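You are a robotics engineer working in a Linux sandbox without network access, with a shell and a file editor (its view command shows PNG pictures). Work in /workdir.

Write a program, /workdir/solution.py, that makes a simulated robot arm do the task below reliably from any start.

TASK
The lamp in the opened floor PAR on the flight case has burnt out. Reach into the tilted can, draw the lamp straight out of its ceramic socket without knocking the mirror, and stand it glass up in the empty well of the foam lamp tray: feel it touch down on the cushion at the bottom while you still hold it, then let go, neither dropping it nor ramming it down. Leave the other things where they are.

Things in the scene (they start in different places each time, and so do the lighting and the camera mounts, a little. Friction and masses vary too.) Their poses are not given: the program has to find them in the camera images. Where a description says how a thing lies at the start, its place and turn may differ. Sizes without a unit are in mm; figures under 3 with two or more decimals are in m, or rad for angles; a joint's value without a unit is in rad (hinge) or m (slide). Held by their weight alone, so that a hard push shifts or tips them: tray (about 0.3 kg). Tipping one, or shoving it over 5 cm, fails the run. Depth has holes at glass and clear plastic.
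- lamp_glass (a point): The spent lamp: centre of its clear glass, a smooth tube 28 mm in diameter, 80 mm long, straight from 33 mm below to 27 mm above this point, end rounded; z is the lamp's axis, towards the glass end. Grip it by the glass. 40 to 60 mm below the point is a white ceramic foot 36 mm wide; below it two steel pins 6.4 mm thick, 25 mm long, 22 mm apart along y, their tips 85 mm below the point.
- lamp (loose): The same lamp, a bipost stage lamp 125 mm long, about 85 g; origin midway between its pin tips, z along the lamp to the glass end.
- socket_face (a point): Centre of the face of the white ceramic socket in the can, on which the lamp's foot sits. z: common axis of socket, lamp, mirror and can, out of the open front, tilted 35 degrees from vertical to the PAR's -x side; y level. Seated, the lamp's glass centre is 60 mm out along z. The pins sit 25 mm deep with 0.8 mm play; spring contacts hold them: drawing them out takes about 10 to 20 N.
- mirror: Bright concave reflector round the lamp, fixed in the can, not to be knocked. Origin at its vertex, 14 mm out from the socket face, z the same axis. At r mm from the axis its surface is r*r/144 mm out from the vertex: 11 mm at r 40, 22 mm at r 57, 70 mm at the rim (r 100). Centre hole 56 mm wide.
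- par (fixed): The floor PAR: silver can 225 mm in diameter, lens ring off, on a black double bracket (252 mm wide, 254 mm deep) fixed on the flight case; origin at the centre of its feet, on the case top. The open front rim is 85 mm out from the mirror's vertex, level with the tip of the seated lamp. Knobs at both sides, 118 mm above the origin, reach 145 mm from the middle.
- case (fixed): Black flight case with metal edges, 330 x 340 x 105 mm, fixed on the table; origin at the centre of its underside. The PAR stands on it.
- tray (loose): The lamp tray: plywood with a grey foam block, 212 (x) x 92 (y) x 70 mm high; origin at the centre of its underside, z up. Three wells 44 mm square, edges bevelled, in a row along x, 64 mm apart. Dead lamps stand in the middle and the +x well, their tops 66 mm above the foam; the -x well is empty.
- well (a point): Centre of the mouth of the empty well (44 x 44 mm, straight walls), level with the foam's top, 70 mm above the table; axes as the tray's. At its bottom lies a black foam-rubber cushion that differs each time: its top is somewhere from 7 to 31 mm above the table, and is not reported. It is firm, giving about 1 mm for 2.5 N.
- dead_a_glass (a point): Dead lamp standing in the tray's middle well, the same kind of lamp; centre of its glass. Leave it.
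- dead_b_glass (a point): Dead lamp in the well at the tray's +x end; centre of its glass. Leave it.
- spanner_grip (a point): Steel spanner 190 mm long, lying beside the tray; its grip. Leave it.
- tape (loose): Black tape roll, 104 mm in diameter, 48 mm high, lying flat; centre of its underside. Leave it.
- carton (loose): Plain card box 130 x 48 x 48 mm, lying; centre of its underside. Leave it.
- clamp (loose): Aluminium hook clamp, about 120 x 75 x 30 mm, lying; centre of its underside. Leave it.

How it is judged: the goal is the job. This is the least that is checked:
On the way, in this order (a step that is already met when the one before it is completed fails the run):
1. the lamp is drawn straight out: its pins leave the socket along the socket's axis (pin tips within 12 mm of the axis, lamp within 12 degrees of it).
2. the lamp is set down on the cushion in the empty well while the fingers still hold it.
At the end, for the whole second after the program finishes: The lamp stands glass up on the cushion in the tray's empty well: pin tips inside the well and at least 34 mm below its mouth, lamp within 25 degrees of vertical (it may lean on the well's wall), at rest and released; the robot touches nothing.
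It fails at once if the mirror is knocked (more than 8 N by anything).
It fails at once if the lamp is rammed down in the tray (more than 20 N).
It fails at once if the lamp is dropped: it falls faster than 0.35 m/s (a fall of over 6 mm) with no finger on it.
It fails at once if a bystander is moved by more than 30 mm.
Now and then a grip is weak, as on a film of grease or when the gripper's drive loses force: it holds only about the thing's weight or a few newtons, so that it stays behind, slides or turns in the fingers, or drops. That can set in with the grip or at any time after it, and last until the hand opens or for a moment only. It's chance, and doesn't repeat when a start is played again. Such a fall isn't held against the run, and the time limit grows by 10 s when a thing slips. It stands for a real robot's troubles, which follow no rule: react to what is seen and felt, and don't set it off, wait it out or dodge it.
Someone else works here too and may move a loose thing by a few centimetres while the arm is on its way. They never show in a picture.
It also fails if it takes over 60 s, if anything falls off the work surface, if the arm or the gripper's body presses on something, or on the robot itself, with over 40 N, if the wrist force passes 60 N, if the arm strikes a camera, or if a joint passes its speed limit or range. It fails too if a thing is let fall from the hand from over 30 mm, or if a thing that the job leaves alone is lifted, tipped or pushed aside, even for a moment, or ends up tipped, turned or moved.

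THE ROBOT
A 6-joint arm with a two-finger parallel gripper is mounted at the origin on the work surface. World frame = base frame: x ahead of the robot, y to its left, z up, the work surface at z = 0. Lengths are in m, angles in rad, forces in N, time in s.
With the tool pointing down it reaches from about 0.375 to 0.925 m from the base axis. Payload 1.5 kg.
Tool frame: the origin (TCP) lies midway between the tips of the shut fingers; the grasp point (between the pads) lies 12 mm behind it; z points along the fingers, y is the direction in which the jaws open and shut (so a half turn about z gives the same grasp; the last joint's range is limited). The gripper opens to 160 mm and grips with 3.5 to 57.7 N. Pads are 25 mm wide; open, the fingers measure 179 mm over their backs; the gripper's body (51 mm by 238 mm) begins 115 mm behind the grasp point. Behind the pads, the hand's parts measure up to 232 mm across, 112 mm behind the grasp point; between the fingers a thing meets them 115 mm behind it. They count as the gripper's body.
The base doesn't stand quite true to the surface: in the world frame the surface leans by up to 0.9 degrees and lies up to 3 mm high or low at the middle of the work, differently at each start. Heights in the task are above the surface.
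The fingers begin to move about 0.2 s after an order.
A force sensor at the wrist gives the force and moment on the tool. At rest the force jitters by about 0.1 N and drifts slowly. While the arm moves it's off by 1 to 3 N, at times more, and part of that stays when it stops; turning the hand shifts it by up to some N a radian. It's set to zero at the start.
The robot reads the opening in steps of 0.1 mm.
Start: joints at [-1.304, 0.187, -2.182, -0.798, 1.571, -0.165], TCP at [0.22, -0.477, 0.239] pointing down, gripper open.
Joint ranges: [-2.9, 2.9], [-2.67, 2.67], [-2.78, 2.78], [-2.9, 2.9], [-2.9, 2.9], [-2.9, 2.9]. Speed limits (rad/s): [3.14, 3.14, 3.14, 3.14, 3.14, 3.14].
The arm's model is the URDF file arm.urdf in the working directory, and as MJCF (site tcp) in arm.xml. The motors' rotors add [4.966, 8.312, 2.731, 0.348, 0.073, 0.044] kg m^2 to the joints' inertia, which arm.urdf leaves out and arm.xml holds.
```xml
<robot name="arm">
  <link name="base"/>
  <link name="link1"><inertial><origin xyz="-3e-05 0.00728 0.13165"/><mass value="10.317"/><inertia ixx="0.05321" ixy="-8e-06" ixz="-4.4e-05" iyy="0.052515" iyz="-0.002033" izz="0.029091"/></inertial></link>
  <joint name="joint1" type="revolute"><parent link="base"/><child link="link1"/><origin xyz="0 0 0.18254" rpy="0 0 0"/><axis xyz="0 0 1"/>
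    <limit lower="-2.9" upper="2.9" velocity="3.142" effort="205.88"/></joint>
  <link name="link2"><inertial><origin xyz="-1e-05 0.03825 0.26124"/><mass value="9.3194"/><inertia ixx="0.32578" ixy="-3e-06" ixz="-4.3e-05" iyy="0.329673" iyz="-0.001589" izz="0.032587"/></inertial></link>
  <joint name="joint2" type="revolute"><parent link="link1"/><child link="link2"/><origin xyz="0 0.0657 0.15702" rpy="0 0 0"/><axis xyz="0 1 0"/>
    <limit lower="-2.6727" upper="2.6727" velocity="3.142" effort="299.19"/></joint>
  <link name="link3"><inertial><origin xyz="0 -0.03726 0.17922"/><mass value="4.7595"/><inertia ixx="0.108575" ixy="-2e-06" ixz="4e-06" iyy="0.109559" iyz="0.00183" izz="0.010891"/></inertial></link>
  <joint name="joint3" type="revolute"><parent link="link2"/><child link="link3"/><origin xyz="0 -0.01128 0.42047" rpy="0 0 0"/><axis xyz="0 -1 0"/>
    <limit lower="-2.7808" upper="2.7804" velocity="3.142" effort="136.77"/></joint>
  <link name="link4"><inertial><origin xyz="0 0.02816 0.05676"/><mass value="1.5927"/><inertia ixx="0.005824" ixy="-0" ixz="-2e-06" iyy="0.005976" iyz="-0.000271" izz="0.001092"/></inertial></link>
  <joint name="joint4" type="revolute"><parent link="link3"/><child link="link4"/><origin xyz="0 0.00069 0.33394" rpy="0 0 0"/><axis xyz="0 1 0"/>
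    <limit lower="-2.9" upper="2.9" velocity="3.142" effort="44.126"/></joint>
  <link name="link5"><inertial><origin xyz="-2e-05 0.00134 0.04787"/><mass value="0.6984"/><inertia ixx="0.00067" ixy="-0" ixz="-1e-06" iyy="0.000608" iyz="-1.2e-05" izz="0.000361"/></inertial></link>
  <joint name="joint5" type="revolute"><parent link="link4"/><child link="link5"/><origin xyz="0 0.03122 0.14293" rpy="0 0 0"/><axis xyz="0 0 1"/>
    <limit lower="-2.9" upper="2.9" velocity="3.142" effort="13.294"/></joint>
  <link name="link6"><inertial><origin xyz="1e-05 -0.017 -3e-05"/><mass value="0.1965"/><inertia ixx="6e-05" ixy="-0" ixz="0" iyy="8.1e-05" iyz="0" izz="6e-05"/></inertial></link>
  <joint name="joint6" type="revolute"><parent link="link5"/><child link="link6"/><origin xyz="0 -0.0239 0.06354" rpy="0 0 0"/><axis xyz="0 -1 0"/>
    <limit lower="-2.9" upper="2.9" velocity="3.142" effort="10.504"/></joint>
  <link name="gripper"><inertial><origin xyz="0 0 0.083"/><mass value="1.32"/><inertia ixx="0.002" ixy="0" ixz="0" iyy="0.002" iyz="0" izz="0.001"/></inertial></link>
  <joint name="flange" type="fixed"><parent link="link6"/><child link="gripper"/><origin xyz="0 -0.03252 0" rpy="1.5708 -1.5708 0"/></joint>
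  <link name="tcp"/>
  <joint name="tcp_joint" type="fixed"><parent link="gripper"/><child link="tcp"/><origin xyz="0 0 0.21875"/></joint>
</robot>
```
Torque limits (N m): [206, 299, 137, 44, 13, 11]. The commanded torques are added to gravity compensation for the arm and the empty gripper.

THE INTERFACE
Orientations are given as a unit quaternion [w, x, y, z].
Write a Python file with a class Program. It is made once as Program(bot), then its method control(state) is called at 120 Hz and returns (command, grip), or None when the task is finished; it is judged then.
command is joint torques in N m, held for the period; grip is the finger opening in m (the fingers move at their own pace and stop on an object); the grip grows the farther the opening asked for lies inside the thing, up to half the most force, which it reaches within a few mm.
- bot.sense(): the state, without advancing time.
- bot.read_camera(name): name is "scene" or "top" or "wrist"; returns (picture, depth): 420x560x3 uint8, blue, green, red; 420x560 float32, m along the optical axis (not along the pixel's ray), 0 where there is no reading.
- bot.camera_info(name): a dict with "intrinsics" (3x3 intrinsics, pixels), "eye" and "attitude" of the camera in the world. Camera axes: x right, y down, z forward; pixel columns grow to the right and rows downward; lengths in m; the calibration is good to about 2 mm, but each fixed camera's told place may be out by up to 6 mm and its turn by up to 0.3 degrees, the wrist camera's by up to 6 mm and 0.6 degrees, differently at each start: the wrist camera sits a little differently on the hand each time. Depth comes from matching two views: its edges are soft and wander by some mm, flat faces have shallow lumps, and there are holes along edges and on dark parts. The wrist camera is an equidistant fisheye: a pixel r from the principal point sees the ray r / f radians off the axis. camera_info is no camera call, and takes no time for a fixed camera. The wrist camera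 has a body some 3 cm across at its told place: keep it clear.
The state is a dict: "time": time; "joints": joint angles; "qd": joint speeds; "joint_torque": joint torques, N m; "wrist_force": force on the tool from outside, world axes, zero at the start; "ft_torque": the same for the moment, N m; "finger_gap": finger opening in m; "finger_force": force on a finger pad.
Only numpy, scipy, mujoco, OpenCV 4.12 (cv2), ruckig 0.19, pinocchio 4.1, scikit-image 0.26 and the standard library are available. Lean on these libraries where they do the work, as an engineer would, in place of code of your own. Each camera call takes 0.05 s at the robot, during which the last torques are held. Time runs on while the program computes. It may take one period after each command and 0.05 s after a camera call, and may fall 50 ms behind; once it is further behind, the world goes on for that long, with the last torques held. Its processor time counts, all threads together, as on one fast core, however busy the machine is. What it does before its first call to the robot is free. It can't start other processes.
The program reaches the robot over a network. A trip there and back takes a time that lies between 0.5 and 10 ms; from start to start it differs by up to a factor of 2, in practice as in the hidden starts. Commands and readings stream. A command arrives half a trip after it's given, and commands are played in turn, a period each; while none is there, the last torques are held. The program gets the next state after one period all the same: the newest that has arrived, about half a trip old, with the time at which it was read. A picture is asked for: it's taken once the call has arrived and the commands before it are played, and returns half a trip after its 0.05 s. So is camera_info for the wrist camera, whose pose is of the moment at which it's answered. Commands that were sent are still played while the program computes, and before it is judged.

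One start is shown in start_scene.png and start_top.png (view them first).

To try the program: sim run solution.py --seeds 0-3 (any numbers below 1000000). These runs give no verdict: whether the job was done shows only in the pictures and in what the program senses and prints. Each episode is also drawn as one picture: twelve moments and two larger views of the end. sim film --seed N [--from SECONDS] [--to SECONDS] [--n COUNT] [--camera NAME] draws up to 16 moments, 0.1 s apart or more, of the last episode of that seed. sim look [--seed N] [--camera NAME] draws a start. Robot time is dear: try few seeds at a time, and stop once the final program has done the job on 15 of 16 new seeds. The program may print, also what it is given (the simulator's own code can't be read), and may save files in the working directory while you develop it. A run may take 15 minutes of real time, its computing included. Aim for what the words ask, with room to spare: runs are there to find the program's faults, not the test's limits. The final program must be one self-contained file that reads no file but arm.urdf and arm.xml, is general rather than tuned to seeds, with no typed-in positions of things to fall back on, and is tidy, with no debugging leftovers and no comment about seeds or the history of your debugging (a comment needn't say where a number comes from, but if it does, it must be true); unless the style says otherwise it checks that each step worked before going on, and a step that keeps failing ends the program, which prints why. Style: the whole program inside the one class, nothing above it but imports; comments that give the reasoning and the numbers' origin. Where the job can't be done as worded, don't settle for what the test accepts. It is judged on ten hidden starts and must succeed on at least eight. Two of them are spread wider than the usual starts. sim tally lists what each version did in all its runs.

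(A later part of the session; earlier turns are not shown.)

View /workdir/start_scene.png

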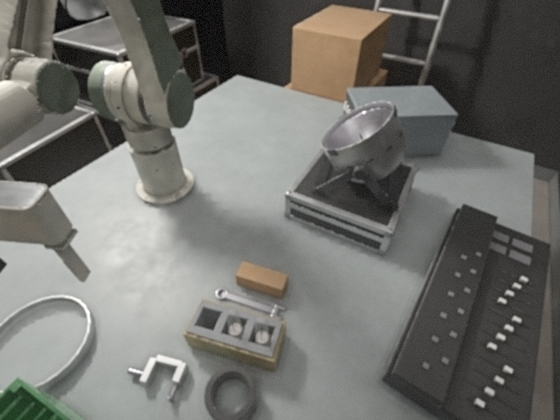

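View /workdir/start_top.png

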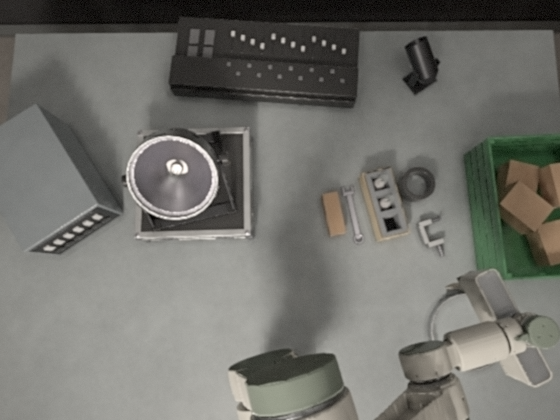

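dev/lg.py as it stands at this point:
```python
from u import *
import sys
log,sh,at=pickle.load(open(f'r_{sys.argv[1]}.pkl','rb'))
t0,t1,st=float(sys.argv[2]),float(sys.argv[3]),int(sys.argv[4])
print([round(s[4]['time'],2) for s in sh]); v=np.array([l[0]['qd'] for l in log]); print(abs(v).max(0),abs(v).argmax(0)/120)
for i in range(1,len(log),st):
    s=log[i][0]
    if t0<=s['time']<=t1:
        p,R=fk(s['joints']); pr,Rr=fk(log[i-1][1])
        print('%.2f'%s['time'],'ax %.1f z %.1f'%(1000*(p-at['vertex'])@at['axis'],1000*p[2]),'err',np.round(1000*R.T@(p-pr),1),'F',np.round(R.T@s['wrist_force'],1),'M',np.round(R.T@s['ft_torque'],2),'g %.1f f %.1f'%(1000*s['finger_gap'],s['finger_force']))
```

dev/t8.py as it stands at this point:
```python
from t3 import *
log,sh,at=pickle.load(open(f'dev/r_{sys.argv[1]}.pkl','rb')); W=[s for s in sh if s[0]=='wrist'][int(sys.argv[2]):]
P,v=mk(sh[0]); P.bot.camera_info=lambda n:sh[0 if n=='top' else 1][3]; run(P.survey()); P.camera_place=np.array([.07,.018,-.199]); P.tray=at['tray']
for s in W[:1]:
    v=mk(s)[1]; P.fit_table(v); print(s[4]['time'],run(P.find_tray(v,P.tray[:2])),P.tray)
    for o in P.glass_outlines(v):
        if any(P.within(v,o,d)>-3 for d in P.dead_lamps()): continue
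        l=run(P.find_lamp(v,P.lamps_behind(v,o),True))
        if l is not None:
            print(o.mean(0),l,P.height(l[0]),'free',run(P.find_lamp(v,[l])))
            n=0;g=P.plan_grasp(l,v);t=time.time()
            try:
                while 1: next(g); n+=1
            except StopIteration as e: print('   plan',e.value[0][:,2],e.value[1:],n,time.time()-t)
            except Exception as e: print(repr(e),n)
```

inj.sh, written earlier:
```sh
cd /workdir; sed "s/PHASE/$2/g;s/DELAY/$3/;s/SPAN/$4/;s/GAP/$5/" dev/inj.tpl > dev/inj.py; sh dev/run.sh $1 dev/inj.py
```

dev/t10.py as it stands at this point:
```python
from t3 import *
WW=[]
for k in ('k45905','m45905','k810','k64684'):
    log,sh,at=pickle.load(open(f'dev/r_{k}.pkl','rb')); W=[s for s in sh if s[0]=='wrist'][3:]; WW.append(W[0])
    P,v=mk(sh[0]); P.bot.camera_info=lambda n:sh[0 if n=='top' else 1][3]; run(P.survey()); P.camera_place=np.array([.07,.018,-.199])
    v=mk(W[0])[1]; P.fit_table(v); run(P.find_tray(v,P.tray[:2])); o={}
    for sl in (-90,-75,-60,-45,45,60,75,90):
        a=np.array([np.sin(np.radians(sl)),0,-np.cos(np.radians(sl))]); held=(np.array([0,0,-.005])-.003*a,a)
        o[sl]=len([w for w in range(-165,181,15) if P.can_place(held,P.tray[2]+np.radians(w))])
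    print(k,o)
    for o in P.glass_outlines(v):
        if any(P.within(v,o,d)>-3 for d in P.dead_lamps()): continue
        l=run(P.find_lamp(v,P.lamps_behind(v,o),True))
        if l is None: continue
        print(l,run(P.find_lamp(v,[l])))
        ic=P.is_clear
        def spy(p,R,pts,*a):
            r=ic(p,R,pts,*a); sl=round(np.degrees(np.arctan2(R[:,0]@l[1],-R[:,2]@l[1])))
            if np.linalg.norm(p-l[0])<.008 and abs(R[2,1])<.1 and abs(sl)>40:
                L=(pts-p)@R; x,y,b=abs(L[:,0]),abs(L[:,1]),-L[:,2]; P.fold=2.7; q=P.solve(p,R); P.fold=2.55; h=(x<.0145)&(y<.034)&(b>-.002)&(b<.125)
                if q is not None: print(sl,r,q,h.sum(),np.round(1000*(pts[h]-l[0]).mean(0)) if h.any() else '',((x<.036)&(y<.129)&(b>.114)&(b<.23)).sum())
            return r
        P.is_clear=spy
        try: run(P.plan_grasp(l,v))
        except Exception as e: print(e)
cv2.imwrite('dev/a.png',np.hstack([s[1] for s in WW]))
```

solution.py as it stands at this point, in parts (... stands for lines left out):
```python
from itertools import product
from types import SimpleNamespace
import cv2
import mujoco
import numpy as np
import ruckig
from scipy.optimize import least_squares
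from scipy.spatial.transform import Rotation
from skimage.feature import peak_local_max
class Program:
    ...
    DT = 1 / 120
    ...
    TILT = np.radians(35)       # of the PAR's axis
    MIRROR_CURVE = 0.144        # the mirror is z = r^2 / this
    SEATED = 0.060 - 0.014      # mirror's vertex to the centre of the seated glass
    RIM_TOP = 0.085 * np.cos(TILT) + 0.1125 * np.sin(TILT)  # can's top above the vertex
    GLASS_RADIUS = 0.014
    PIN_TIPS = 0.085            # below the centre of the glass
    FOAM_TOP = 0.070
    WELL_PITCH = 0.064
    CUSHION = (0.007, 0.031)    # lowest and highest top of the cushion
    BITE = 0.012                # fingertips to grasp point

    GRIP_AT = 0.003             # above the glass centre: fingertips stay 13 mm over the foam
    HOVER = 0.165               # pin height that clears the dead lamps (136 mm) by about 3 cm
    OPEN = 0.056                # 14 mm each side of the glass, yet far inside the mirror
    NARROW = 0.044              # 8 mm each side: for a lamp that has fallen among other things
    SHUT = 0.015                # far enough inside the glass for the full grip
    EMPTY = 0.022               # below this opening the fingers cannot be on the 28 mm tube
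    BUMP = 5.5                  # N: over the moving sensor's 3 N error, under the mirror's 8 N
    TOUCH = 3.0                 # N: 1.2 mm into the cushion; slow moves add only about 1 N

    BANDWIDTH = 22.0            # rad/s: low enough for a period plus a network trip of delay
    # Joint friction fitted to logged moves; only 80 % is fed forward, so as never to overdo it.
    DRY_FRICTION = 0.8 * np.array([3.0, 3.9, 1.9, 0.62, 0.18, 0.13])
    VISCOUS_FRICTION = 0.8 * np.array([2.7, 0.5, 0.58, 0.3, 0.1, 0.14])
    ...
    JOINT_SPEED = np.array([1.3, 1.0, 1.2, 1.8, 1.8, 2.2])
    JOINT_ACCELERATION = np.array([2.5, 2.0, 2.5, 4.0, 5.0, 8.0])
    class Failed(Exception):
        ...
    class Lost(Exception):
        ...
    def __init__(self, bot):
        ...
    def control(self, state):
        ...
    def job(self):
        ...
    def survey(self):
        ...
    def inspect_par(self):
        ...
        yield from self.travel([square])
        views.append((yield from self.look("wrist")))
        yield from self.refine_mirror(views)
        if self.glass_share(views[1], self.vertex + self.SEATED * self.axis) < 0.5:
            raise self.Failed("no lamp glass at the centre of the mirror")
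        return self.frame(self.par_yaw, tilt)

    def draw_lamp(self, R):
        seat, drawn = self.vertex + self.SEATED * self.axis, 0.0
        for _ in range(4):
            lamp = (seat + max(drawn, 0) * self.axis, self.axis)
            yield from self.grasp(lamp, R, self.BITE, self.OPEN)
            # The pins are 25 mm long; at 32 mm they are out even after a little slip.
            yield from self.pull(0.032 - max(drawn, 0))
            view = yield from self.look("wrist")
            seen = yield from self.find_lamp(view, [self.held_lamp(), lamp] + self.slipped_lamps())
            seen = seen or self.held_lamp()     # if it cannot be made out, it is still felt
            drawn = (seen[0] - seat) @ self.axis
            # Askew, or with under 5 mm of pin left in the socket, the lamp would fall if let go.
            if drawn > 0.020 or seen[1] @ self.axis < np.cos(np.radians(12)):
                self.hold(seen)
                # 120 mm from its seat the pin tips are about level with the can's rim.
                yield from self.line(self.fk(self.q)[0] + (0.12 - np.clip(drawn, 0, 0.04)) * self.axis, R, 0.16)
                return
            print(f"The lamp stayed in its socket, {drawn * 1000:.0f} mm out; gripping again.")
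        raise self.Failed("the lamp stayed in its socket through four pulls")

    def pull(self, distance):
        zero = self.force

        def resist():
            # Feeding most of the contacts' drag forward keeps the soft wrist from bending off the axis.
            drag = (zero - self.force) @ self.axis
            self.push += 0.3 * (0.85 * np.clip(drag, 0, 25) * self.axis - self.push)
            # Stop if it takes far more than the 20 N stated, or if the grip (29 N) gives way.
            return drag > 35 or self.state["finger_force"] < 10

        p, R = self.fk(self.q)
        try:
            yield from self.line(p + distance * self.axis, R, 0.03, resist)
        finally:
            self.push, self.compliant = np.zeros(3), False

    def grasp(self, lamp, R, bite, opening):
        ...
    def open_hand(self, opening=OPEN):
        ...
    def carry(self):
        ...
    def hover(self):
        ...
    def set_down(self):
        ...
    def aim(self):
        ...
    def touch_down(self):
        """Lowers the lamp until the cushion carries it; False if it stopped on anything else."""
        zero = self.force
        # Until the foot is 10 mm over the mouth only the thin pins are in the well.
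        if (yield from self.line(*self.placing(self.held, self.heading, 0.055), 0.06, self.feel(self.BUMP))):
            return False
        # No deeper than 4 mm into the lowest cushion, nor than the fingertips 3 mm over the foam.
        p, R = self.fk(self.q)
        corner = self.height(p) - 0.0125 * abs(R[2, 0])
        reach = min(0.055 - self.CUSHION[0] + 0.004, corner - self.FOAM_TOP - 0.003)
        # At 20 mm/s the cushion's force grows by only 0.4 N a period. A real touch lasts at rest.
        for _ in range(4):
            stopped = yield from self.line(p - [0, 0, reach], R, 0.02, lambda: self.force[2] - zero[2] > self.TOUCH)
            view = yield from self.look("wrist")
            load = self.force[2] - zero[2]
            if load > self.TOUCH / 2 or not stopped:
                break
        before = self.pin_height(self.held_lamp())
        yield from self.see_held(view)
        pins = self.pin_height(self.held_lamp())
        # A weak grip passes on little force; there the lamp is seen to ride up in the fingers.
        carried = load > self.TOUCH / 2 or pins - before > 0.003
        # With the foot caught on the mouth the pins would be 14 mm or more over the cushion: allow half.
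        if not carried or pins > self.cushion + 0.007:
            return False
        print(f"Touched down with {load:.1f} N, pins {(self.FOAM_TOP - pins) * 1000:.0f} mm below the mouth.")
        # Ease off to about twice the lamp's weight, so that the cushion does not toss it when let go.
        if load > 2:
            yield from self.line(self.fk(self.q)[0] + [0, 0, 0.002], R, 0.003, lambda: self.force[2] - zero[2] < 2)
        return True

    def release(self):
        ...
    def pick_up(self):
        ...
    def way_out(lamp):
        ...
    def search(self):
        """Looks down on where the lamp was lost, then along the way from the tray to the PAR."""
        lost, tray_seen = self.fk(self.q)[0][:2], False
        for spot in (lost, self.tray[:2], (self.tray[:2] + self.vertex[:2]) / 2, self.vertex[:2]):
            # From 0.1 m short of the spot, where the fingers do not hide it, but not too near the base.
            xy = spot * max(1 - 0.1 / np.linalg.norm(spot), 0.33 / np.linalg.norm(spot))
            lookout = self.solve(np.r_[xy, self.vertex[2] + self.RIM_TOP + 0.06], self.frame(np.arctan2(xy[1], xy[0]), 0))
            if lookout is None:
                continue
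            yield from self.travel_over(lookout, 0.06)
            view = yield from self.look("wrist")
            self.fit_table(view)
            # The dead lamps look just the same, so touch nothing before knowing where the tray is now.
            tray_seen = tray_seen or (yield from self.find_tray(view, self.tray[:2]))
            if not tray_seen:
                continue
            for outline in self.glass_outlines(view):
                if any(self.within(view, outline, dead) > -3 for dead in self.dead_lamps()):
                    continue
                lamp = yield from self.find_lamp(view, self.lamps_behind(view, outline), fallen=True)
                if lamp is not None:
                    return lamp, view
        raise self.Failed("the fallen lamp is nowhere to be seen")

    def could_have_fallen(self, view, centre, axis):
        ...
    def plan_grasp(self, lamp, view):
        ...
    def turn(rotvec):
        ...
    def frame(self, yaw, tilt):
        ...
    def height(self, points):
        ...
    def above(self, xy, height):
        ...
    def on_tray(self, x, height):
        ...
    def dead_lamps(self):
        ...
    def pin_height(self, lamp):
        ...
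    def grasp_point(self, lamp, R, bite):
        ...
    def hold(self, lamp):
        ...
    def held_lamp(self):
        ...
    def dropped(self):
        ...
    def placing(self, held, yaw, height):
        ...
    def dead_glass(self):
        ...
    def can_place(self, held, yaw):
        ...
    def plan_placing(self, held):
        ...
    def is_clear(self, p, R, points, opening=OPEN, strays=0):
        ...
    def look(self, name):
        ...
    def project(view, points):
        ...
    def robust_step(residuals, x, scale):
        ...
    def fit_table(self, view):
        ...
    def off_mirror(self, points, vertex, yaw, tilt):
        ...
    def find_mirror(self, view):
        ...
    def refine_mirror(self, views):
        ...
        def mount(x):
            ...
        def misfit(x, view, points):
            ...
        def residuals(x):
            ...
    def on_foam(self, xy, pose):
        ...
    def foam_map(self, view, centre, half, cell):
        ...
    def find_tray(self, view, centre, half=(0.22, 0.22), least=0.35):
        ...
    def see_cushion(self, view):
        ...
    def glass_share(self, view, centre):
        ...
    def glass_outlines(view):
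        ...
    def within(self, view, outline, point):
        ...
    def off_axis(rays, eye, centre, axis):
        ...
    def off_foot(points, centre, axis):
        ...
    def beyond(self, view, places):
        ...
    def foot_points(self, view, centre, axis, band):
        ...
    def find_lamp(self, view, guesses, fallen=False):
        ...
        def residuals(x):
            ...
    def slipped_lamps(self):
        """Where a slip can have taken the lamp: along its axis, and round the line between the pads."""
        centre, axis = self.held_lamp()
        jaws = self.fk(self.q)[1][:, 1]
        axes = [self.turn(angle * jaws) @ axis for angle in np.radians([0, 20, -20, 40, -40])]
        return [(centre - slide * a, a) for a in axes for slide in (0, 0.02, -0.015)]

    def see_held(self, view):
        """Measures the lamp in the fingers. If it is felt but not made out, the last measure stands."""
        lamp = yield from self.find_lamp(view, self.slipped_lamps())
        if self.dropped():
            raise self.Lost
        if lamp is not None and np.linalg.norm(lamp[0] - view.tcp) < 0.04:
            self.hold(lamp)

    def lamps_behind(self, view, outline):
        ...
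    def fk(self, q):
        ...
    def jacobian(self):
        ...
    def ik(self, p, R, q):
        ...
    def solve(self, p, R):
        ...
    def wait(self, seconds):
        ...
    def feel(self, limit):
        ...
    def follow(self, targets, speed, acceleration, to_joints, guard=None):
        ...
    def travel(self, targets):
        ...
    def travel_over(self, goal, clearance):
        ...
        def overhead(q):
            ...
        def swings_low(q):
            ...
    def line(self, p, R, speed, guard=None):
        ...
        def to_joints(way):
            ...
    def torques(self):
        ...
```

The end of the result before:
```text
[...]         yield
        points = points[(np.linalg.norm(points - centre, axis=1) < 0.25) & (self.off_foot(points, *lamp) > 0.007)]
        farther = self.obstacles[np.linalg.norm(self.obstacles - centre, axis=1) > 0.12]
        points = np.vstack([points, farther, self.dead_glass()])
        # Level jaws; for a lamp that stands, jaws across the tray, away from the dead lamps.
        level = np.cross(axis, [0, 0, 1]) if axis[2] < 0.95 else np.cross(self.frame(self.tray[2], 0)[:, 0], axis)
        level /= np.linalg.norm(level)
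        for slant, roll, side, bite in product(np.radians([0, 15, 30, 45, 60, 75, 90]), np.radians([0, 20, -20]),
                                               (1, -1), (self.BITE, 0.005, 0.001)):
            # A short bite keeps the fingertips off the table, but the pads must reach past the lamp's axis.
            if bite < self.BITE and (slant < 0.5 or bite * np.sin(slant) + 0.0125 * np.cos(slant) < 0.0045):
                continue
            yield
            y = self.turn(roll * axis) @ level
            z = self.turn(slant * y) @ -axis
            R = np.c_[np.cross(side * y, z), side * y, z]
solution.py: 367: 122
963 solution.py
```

```bash
cd /workdir/dev; cp r_68014.pkl r_k68014.pkl; cp r_82387.pkl r_f82387.pkl; python3 lg.py 68014 7.2 8.7 4; python3 lg.py 86512 7.35 7.8 4; cd ..; sim film --seed 19 --from 8.0 --to 9.4 --n 8 --camera wrist; cd dev; python3 t8.py k68014 3
```

View /workdir/pics/part_2_19.png

```text
[0.12, 0.47, 3.12, 4.38, 8.13, 12.55]
[1.0825 0.5901 1.145  1.5033 0.473  2.1915] [ 1.4833 11.8167  2.3833  2.2083  2.1167  3.45  ]
7.22 ax 37.1 z 244.1 err [ 0.2 -0.1 -0.1] F [-1.  -0.9 -0.4] M [ 0.14 -0.83  0.01] g 27.3 f 28.8
7.26 ax 37.1 z 244.1 err [ 0.2 -0.1 -0. ] F [-0.7 -0.7 -0.1] M [ 0.12 -0.83  0.01] g 27.3 f 28.8
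7.29 ax 37.2 z 244.1 err [ 0.  -0.2  0.3] F [-0.1  0.1  4.1] M [-0.01 -0.66  0.01] g 27.3 f 28.8
7.33 ax 37.4 z 244.0 err [-0.5 -0.4  0.8] F [0.1 0.5 8.8] M [-0.21 -0.51  0.  ] g 27.3 f 28.8
7.36 ax 38.4 z 244.7 err [-0.6 -0.4  0.7] F [-0.8  0.2  8.2] M [-0.17 -0.62  0.  ] g 27.3 f 28.8
7.39 ax 39.8 z 246.1 err [-0.2 -0.2  0.3] F [-0.6 -0.4  6.9] M [ 0.06 -0.88  0.01] g 27.3 f 28.8
7.42 ax 41.0 z 247.2 err [-0.  -0.1  0.1] F [-1.  -0.4  6.7] M [ 0.16 -0.94  0.  ] g 27.3 f 28.8
7.46 ax 42.0 z 247.9 err [-0.1 -0.2  0.2] F [-0.9 -0.4  7.3] M [ 0.16 -0.87  0.  ] g 27.3 f 28.8
7.49 ax 42.9 z 248.6 err [-0.2 -0.1  0.2] F [-1.  -0.4  7.6] M [ 0.16 -0.84  0.  ] g 27.3 f 28.8
7.53 ax 43.9 z 249.5 err [-0.2 -0.1  0.2] F [-1.1 -0.4  7.2] M [ 0.19 -0.88  0.01] g 27.3 f 28.8
7.56 ax 45.0 z 250.4 err [-0.1 -0.1  0.1] F [-1.  -0.4  7.6] M [ 0.19 -0.92 -0.01] g 27.3 f 28.8
7.59 ax 46.0 z 251.2 err [-0.1 -0.1  0.1] F [-1.2 -0.7  7.6] M [ 0.2  -0.91  0.01] g 27.3 f 28.8
7.62 ax 47.0 z 252.0 err [-0.1 -0.1  0.1] F [-1.1 -0.7  7.7] M [ 0.2  -0.92  0.01] g 27.3 f 28.9
7.66 ax 48.0 z 252.8 err [-0.1 -0.1  0.1] F [-1.  -0.6  7.6] M [ 0.21 -0.92  0.01] g 27.3 f 28.8
7.69 ax 49.0 z 253.7 err [-0.1 -0.1  0.1] F [-1.3 -0.8  7.3] M [ 0.22 -0.91  0.01] g 27.3 f 28.8
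7.72 ax 50.1 z 254.5 err [-0.1 -0.1  0.1] F [-1.2 -0.8  7.4] M [ 0.21 -0.92  0.01] g 27.3 f 28.8
7.76 ax 51.1 z 255.3 err [-0.1 -0.1  0.1] F [-1.4 -0.7  7.5] M [ 0.21 -0.91 -0.  ] g 27.3 f 28.8
7.79 ax 52.1 z 256.2 err [-0.  -0.1  0.1] F [-1.6 -0.4  6.8] M [ 0.21 -0.93  0.  ] g 27.3 f 28.8
7.83 ax 53.1 z 257.0 err [-0.  -0.1  0. ] F [-1.3 -0.2  6.6] M [ 0.21 -0.92 -0.  ] g 27.3 f 28.8
7.86 ax 54.4 z 258.3 err [ 0.2  0.4 -0.3] F [-2.1 -0.3  1.4] M [-0.   -0.96 -0.  ] g 27.3 f 28.8
7.89 ax 55.9 z 259.9 err [ 0.9  0.5 -0.8] F [-0.9 -1.1  0.3] M [ 0.36 -1.06  0.01] g 27.3 f 28.9
7.92 ax 56.8 z 260.5 err [ 0.8  0.4 -0.7] F [-1.3 -0.8  1. ] M [ 0.18 -0.94  0.  ] g 27.3 f 28.8
7.96 ax 57.5 z 260.8 err [ 0.3  0.4 -0.4] F [-1.5 -0.2  1.3] M [ 0.07 -0.91 -0.  ] g 27.3 f 28.9
7.99 ax 58.3 z 261.3 err [ 0.   0.4 -0.2] F [-1.6 -0.1  1.4] M [ 0.08 -0.87  0.  ] g 27.7 f 9.4
8.03 ax 59.1 z 262.1 err [ 0.2  0.5 -0.7] F [-1.8 -0.1 -0.9] M [ 0.05 -0.93  0.02] g 27.8 f 6.1
8.06 ax 59.0 z 262.3 err [ 0.7  0.3 -0.6] F [ 0.6 -0.4  0.4] M [ 0.11 -0.67  0.01] g 27.3 f 29.1
8.09 ax 58.5 z 261.5 err [ 0.   0.1 -0. ] F [-0.8 -0.7  1.5] M [ 0.13 -0.67  0.02] g 27.3 f 28.8
8.12 ax 58.5 z 261.3 err [-0.2  0.1 -0. ] F [-1.  -0.9  1.5] M [ 0.15 -0.67  0.02] g 27.3 f 28.8
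8.22 ax 58.7 z 261.7 err [ 0.2  0.2 -0.2] F [-0.9 -0.6  1.1] M [ 0.09 -0.71  0.01] g 27.3 f 28.8
8.25 ax 58.6 z 261.6 err [ 0.1  0.2 -0.2] F [-0.9 -0.5  1.1] M [ 0.11 -0.7   0.01] g 27.3 f 28.8
8.28 ax 58.6 z 261.6 err [ 0.2  0.2 -0.2] F [-0.8 -0.5  1.2] M [ 0.1  -0.71  0.01] g 27.3 f 28.8
8.32 ax 58.7 z 261.7 err [ 0.2  0.2 -0.2] F [-0.8 -0.5  1.1] M [ 0.1  -0.71  0.01] g 27.3 f 28.8
8.35 ax 58.7 z 261.7 err [ 0.2  0.2 -0.2] F [-0.8 -0.7  1.2] M [ 0.1  -0.71  0.  ] g 27.3 f 28.8
8.38 ax 58.7 z 261.7 err [ 0.2  0.2 -0.2] F [-0.8 -0.6  1.1] M [ 0.11 -0.71  0.01] g 27.3 f 28.8
8.42 ax 58.7 z 261.7 err [ 0.2  0.2 -0.2] F [-0.8 -0.5  1.2] M [ 0.11 -0.7   0.01] g 27.3 f 28.8
8.45 ax 58.7 z 261.6 err [ 0.1  0.2 -0.2] F [-0.6 -0.8  1. ] M [ 0.07 -0.78  0.  ] g 28.1 f 0.7
8.48 ax 58.7 z 261.7 err [ 0.1  0.4 -0.3] F [-0.6 -0.4  0.5] M [ 0.   -0.76  0.  ] g 31.7 f 0.0
8.52 ax 58.8 z 261.8 err [ 0.2  0.4 -0.3] F [-0.6 -0.2  0.7] M [-0.   -0.75  0.01] g 36.9 f 0.0
8.55 ax 58.8 z 261.8 err [ 0.2  0.4 -0.3] F [-0.4 -0.4  0.6] M [ 0.   -0.76  0.  ] g 42.9 f 0.0
8.58 ax 58.7 z 261.7 err [ 0.2  0.3 -0.3] F [-0.6 -0.3  0.7] M [ 0.01 -0.76  0.  ] g 49.0 f 0.0
8.62 ax 58.7 z 261.7 err [ 0.2  0.4 -0.3] F [-0.8 -0.3  0.5] M [ 0.02 -0.76  0.01] g 52.5 f 0.0
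8.65 ax 58.7 z 261.7 err [ 0.1  0.4 -0.2] F [-0.7 -0.6  0.4] M [ 0.   -0.76  0.01] g 54.3 f 0.0
8.68 ax 58.6 z 261.5 err [ 0.1  0.3 -0.3] F [-0.4 -0.3 -0.3] M [ 0.02 -0.75  0.01] g 55.1 f 0.0
[0.12, 0.52, 3.37, 4.63, 7.63, 10.23, 14.32, 15.75, 19.5, 21.63]
[1.2982 0.5634 1.1721 1.8045 0.5486 2.1906] [12.5833  0.8417  2.575  11.5083 11.6417  3.6583]
7.38 ax 37.1 z 253.3 err [ 0.2 -0.3 -0.1] F [ 0.1 -0.2 -0.3] M [ 0.3  -0.84  0.  ] g 27.3 f 28.8
7.41 ax 37.1 z 253.3 err [ 0.2 -0.3 -0.1] F [ 0.1 -0.2 -0.4] M [ 0.29 -0.84 -0.  ] g 27.3 f 28.8
7.44 ax 37.1 z 253.3 err [ 0.2 -0.3  0. ] F [ 0.2 -0.1  0.4] M [ 0.24 -0.8  -0.  ] g 27.3 f 28.8
7.47 ax 37.2 z 253.3 err [ 0.1 -0.5  0.4] F [0.9 0.2 3. ] M [ 0.19 -0.71  0.  ] g 27.6 f 16.1
7.51 ax 38.0 z 253.9 err [-0.  -0.5  0.3] F [-0.5  0.4  1.7] M [ 0.18 -0.87  0.  ] g 27.8 f 5.0
7.54 ax 38.8 z 255.1 err [ 0.9 -0.4 -0.6] F [ 0.7  0.3 -1.3] M [ 0.24 -0.72 -0.01] g 27.9 f 2.1
7.58 ax 38.6 z 255.1 err [ 1.1 -0.4 -0.4] F [1.9 0.4 0.7] M [ 0.17 -0.61  0.01] g 27.9 f 1.7
7.61 ax 38.2 z 254.2 err [ 0.3 -0.4  0. ] F [-0.1  0.2  1.2] M [ 0.15 -0.79 -0.  ] g 28.1 f 1.6
7.69 ax 38.4 z 254.5 err [ 0.5 -0.4 -0.1] F [0.7 0.6 0.3] M [ 0.2  -0.75 -0.  ] g 28.1 f 1.6
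7.72 ax 38.4 z 254.6 err [ 0.6 -0.4 -0.2] F [0.6 0.6 0.2] M [ 0.17 -0.74 -0.  ] g 28.1 f 1.6
7.76 ax 38.3 z 254.5 err [ 0.5 -0.4 -0.1] F [0.6 0.6 0.3] M [ 0.19 -0.74 -0.  ] g 28.1 f 1.6
7.79 ax 38.3 z 254.4 err [ 0.4 -0.4 -0.1] F [0.5 0.7 0.4] M [ 0.19 -0.75 -0.  ] g 28.1 f 1.6
picture: /workdir/pics/part_2_19.png
12.55 True [0.476  0.1724 0.0134]
[270.4218 133.7551] (array([ 0.5305, -0.3369,  0.2135]), array([-0.9765,  0.1721, -0.1298])) 0.21464738273419254 free (array([ 0.5305, -0.337 ,  0.2138]), array([-0.9774,  0.1721, -0.123 ]))
Failed('the lamp fell where the hand cannot get a usable grip on it') 91
```

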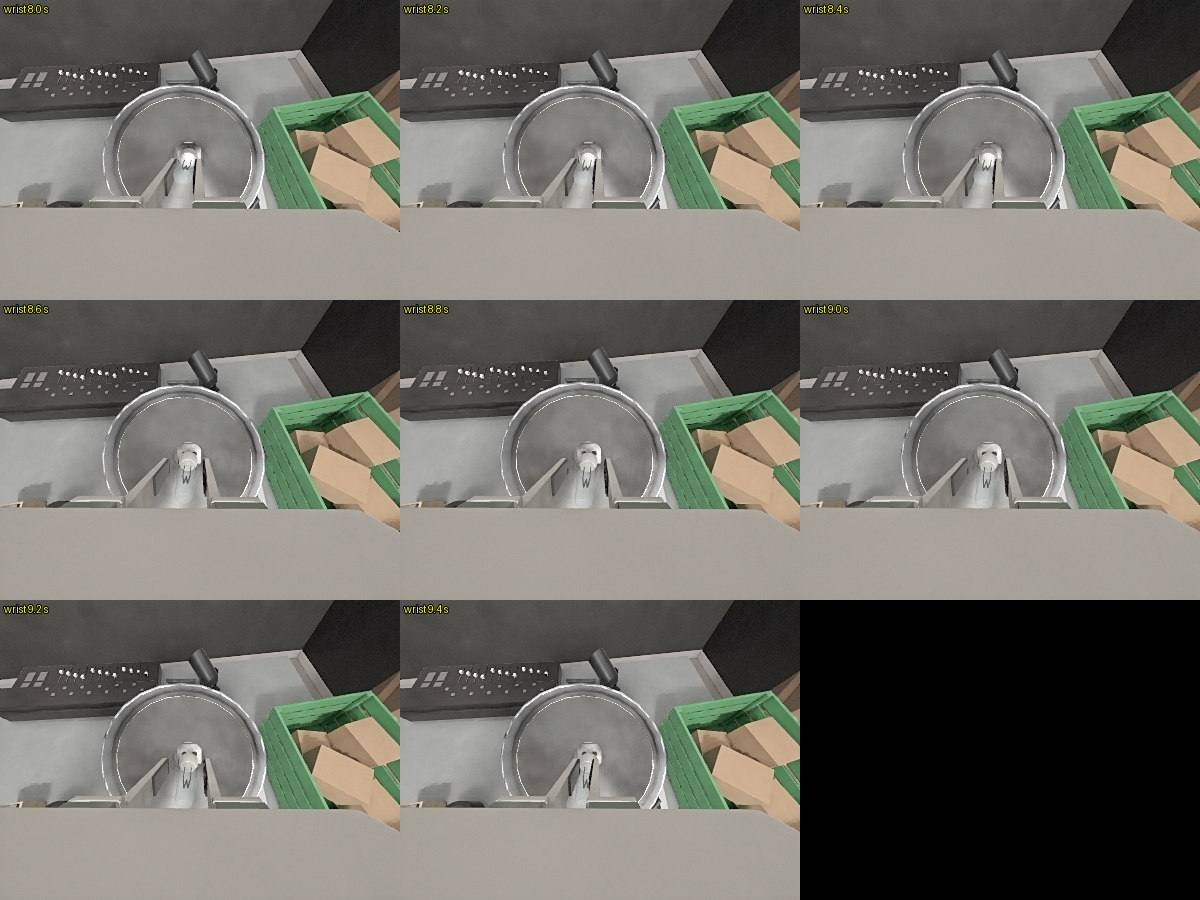

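```bash
cd /workdir; python3 - <<'E'
s=open('solution.py').read()
def rep(a,b):
    global s
    assert s.count(a)==1,(s.count(a),a); s=s.replace(a,b)
a=s.index("    def draw_lamp(self, R):"); b=s.index("    def pull(self")
s=s[:a]+'''    def draw_lamp(self, R):
        seat, drawn = self.vertex + self.SEATED * self.axis, 0.0
        yield from self.grasp((seat, self.axis), R, self.BITE, self.OPEN)
        for _ in range(5):
            # The pins are 25 mm long; at 32 mm they are out even after a little slip.
            yield from self.pull(0.032 - drawn)
            expected = (self.held_lamp()[0] - seat) @ self.axis
            drawn = yield from self.see_drawn(seat)
            # With 0.8 mm of play, a lamp that sits askew has left the socket too.
            if drawn > 0.024 or (drawn > 0.012 and self.held_lamp()[1] @ self.axis < np.cos(np.radians(12))):
                # 120 mm from its seat the pin tips are about level with the can's rim.
                yield from self.line(self.fk(self.q)[0] + (0.12 - drawn) * self.axis, R, 0.16)
                return
            if self.state["finger_force"] > self.SOUND_GRIP and expected - drawn < 0.005:
                continue                        # the grip is sound and the lamp has kept up: pull on
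            print(f"The grip slipped with the lamp {drawn * 1000:.0f} mm out; gripping again.")
            if drawn > 0.010:
                # The contacts were felt to let go at 17 mm; left beyond them, the lamp topples.
                # So put it back, as far as the weak grip will push it, before opening.
                yield from self.line(self.fk(self.q)[0] - (drawn - 0.008) * self.axis, R, 0.03, self.feel(12))
                drawn = yield from self.see_drawn(seat)
                if drawn > 0.018:
                    continue
            yield from self.grasp((seat + drawn * self.axis, self.axis), R, self.BITE, self.OPEN)
        raise self.Failed("the lamp stayed in its socket through five pulls")

    def see_drawn(self, seat):
        """How far the lamp has come from its seat, wherever the fingers have got to."""
        yield from self.see_held((yield from self.look("wrist")), also=[(seat, self.axis)])
        return np.clip((self.held_lamp()[0] - seat) @ self.axis, 0, 0.04)

'''+s[b:]
rep('''or if the grip (29 N) gives way.
            return drag > 35 or self.state["finger_force"] < 10''','''or if the grip gives way.
            return drag > 35 or self.state["finger_force"] < self.SOUND_GRIP''')
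rep('''    BUMP = 5.5 ''','''    SOUND_GRIP = 14.0           # N on a pad: half of the full grip
    BUMP = 5.5 ''')
rep("def see_held(self, view):","def see_held(self, view, also=()):")
rep("self.find_lamp(view, self.slipped_lamps())","self.find_lamp(view, [*self.slipped_lamps(), *also])")
a=s.index("        before = self.pin_height(self.held_lamp())"); b=s.index('''        print(f"Touched down''')
s=s[:a]+'''        # With the foot caught on the mouth the pins would be 14 mm or more over the cushion: allow half.
        pins, felt = self.pin_height(self.held_lamp()), load > self.TOUCH / 2
        if not (stopped and felt and abs(pins - self.cushion) < 0.007):
            # Not the touch expected, so the lamp may have slipped. A weak grip passes on little
            # force; there the cushion shows by making the lamp ride up in the fingers.
            yield from self.see_held(view)
            before, pins = pins, self.pin_height(self.held_lamp())
            if pins > self.cushion + 0.007 or not (felt or pins - before > 0.003):
                return False
'''+s[b:]
rep('''            lookout = self.solve(np.r_[xy, self.vertex[2] + self.RIM_TOP + 0.06], self.frame(np.arctan2(xy[1], xy[0]), 0))
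''','''            upright = self.frame(np.arctan2(xy[1], xy[0]), 0)
            lookout = self.solve(np.r_[xy, self.vertex[2] + self.RIM_TOP + 0.06], upright)
''')
open('solution.py','w').write(s)
E
cat > dev/weak.tpl <<'E'
P1 = Program
class Program(P1):
    t0 = None; over = False
    def PHASE(s, *a):
        if s.t0 is None: s.t0 = s.state['time'] + DELAY
        return (yield from super().PHASE(*a))
    def control(s, st):
        r = super().control(st)
        if r is not None and s.t0 is not None and s.t0 < st['time'] and not s.over:
            s.over = r[1] > .03
            return r[0], max(r[1], GAP)
        return r
E
sed 's/inj.tpl/weak.tpl/' dev/inj.sh > dev/weak.sh; cd dev; sh weak.sh 19 pull 0.5 0 0.0277
```

```text
seed 19: ran (15.58 s)
  peaks (forces smoothed over 0.04 s; joint_speed as a share of its limit): {'wrist_N': 10.68, 'joint_speed': 0.71}
  printed:
    0.47 tray True [0.475  0.1857 0.0198]
    4.57 par [ 0.5873 -0.3458  0.2138] -0.155 [-0.8823  3.1625  0.      0.3989 -0.345   0.    ]
    7.22 held [-0.2  0.1 -8.9] [ 0. -0.] gap 27.3 f 28.8
    8.25 held [-0.   0.  -8.5] [-0.1  0. ] gap 27.8 f 5.2
    The grip slipped with the lamp 22 mm out; gripping again.
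    8.84 held [ -0.5  -0.  -10.8] [ 1.6 -0. ] gap 27.8 f 5.2
    10.08 held [ 0.6  0.7 -9.6] [-0.1 -0.1] gap 16.1 f 0.0
    The lamp got away; looking for it.
    13.49 tray True [0.477  0.1725 0.022 ]
    Stopped: the lamp fell where the hand cannot get a usable grip on it.
    log 68014 14.2833
seed 19 drawn, picture: /workdir/pics/film_47_19.png
1 run
```

```bash
cd /workdir/dev; cp r_68014.pkl r_m68014.pkl; python3 lg.py 68014 8.2 9.3 4; cd ..; sim film --seed 19 --from 8.8 --to 9.9 --n 8 --camera scene; cd dev; sed -i "s/('k45905','m45905','k810','k64684')/('k68014','m68014')/; s/\[3:\]; WW/[-1:]; WW/" t10.py; python3 t10.py
```

View /workdir/dev/a.png

```text
[0.12, 0.47, 3.12, 4.38, 8.15, 8.75, 13.17]
[1.0825 0.5903 1.145  1.5033 0.473  2.1915] [ 1.4833 12.375   2.3833  2.2083  2.1167  3.45  ]
8.22 ax 59.2 z 262.1 err [ 0.1  0.4 -0.3] F [-0.9 -0.5  0.9] M [ 0.04 -0.83  0.01] g 27.8 f 5.2
8.25 ax 59.1 z 261.9 err [-0.1  0.4 -0.2] F [-1.3 -0.4  1.1] M [ 0.06 -0.86  0.  ] g 27.8 f 5.2
8.28 ax 59.0 z 261.7 err [-0.2  0.4 -0.1] F [-1.4 -0.4  1.1] M [ 0.07 -0.87  0.  ] g 27.8 f 5.2
8.32 ax 58.9 z 261.6 err [-0.2  0.4 -0.2] F [-1.2 -0.5 -0. ] M [ 0.09 -0.84 -0.  ] g 27.8 f 5.2
8.35 ax 58.2 z 261.1 err [-0.2  0.4 -0.2] F [-1.  -0.8 -0.1] M [ 0.08 -0.82  0.  ] g 27.8 f 5.2
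8.38 ax 57.0 z 259.9 err [-0.5  0.4  0.1] F [-0.7 -0.6  0.9] M [ 0.08 -0.79  0.01] g 27.8 f 5.2
8.42 ax 55.6 z 258.5 err [-1.   0.3  0.5] F [-1.  -0.1  1.3] M [ 0.06 -0.8   0.01] g 27.8 f 5.2
8.45 ax 54.5 z 257.6 err [-1.   0.2  0.6] F [-0.9 -0.4  1.4] M [ 0.08 -0.8  -0.  ] g 27.8 f 5.2
8.48 ax 53.8 z 257.3 err [-0.5  0.2  0.3] F [-1.6 -1.  -4.1] M [ 0.2  -0.95  0.01] g 27.8 f 5.2
8.52 ax 53.7 z 257.9 err [ 0.7  0.4 -0.6] F [-0.9 -1.4 -6.6] M [ 0.35 -0.94  0.02] g 27.8 f 5.3
8.55 ax 53.4 z 258.2 err [ 1.7  0.5 -1.3] F [ -0.1  -1.7 -10.1] M [ 0.38 -0.82  0.01] g 27.8 f 5.5
8.58 ax 52.8 z 258.1 err [ 2.4  0.5 -1.7] F [  0.2  -1.5 -11.2] M [ 0.39 -0.72  0.01] g 27.8 f 5.5
8.62 ax 51.8 z 257.4 err [ 2.5  0.5 -1.7] F [ -0.5  -1.7 -10.9] M [ 0.36 -0.72  0.01] g 27.8 f 5.4
8.65 ax 50.9 z 256.3 err [ 1.8  0.2 -0.9] F [-0.8 -2.  -8. ] M [ 0.31 -0.77  0.01] g 27.8 f 5.1
8.68 ax 51.0 z 256.1 err [ 1.4  0.2 -1. ] F [-1.4 -0.8 -5.6] M [ 0.23 -0.82  0.  ] g 27.8 f 5.2
8.72 ax 51.0 z 256.3 err [ 1.7  0.2 -1. ] F [-0.5 -1.  -6.4] M [ 0.19 -0.72  0.01] g 27.8 f 5.2
8.75 ax 51.0 z 256.3 err [ 1.7  0.2 -1. ] F [-0.6 -0.8 -7.2] M [ 0.21 -0.73  0.01] g 27.8 f 5.2
8.83 ax 51.0 z 256.2 err [ 1.6  0.2 -1. ] F [-0.8 -1.2 -7.7] M [ 0.22 -0.73  0.01] g 27.8 f 5.2
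8.87 ax 51.0 z 256.2 err [ 1.6  0.2 -0.9] F [-0.7 -1.1 -8. ] M [ 0.21 -0.73  0.01] g 27.8 f 5.2
8.90 ax 50.9 z 256.1 err [ 1.5  0.2 -0.9] F [-0.7 -1.2 -8.6] M [ 0.22 -0.72  0.  ] g 27.8 f 5.2
8.93 ax 50.9 z 256.1 err [ 1.5  0.2 -0.9] F [-0.8 -1.4 -9.1] M [ 0.22 -0.72  0.01] g 27.8 f 5.2
8.97 ax 50.9 z 256.1 err [ 1.4  0.2 -0.9] F [-0.8 -1.3 -9.5] M [ 0.21 -0.71  0.02] g 27.8 f 5.2
9.00 ax 50.9 z 256.0 err [ 1.4  0.2 -0.9] F [-0.6 -1.5 -9.9] M [ 0.23 -0.71  0.01] g 27.8 f 5.2
9.03 ax 50.8 z 255.9 err [ 1.3  0.2 -0.8] F [ -0.7  -1.4 -10. ] M [ 0.22 -0.72  0.  ] g 27.8 f 5.2
9.07 ax 50.2 z 255.0 err [ 0.5  0.1 -0.2] F [-0.1  0.3 -0.2] M [-0.05 -0.7   0.01] g 29.2 f 0.0
9.10 ax 49.1 z 253.2 err [-0.9 -0.5  0.9] F [-0.9 -0.3  1.4] M [ 0.05 -0.8   0.01] g 33.4 f 0.0
9.13 ax 48.5 z 252.2 err [-1.8 -0.7  1.5] F [-1.8 -0.2  1.3] M [ 0.01 -0.87  0.01] g 38.9 f 0.0
9.17 ax 48.7 z 252.5 err [-1.6 -0.6  1.4] F [-0.9 -0.3  0.4] M [-0.01 -0.77  0.  ] g 45.0 f 0.0
9.20 ax 48.9 z 252.9 err [-1.2 -0.5  1.1] F [-0.2 -0.1 -0.2] M [-0.   -0.71  0.01] g 50.4 f 0.0
9.23 ax 48.8 z 252.8 err [-1.3 -0.6  1.2] F [-0.5 -0.2  0. ] M [ 0.   -0.74 -0.  ] g 53.3 f 0.0
9.27 ax 48.7 z 252.6 err [-1.5 -0.6  1.3] F [-1.   0.   0.5] M [ 0.   -0.77  0.  ] g 54.6 f 0.0
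9.30 ax 48.8 z 252.6 err [-1.6 -0.6  1.5] F [-1.1  0.3  1. ] M [-0.02 -0.78  0.  ] g 55.4 f 0.0
picture: /workdir/pics/part_3_19.png
k68014 {-90: 0, -75: 5, -60: 5, -45: 5, 45: 5, 60: 4, 75: 2, 90: 0}
(array([ 0.5305, -0.3369,  0.2135]), array([-0.9765,  0.1721, -0.1298])) (array([ 0.5305, -0.337 ,  0.2138]), array([-0.9774,  0.1721, -0.123 ]))
spy() got an unexpected keyword argument 'strays'
m68014 {-90: 0, -75: 5, -60: 6, -45: 5, 45: 5, 60: 6, 75: 2, 90: 0}
(array([ 0.5297, -0.3373,  0.2033]), array([-0.9465,  0.1562, -0.2823])) (array([ 0.5308, -0.3377,  0.2135]), array([-0.9781,  0.1582, -0.1351]))
spy() got an unexpected keyword argument 'strays'
```

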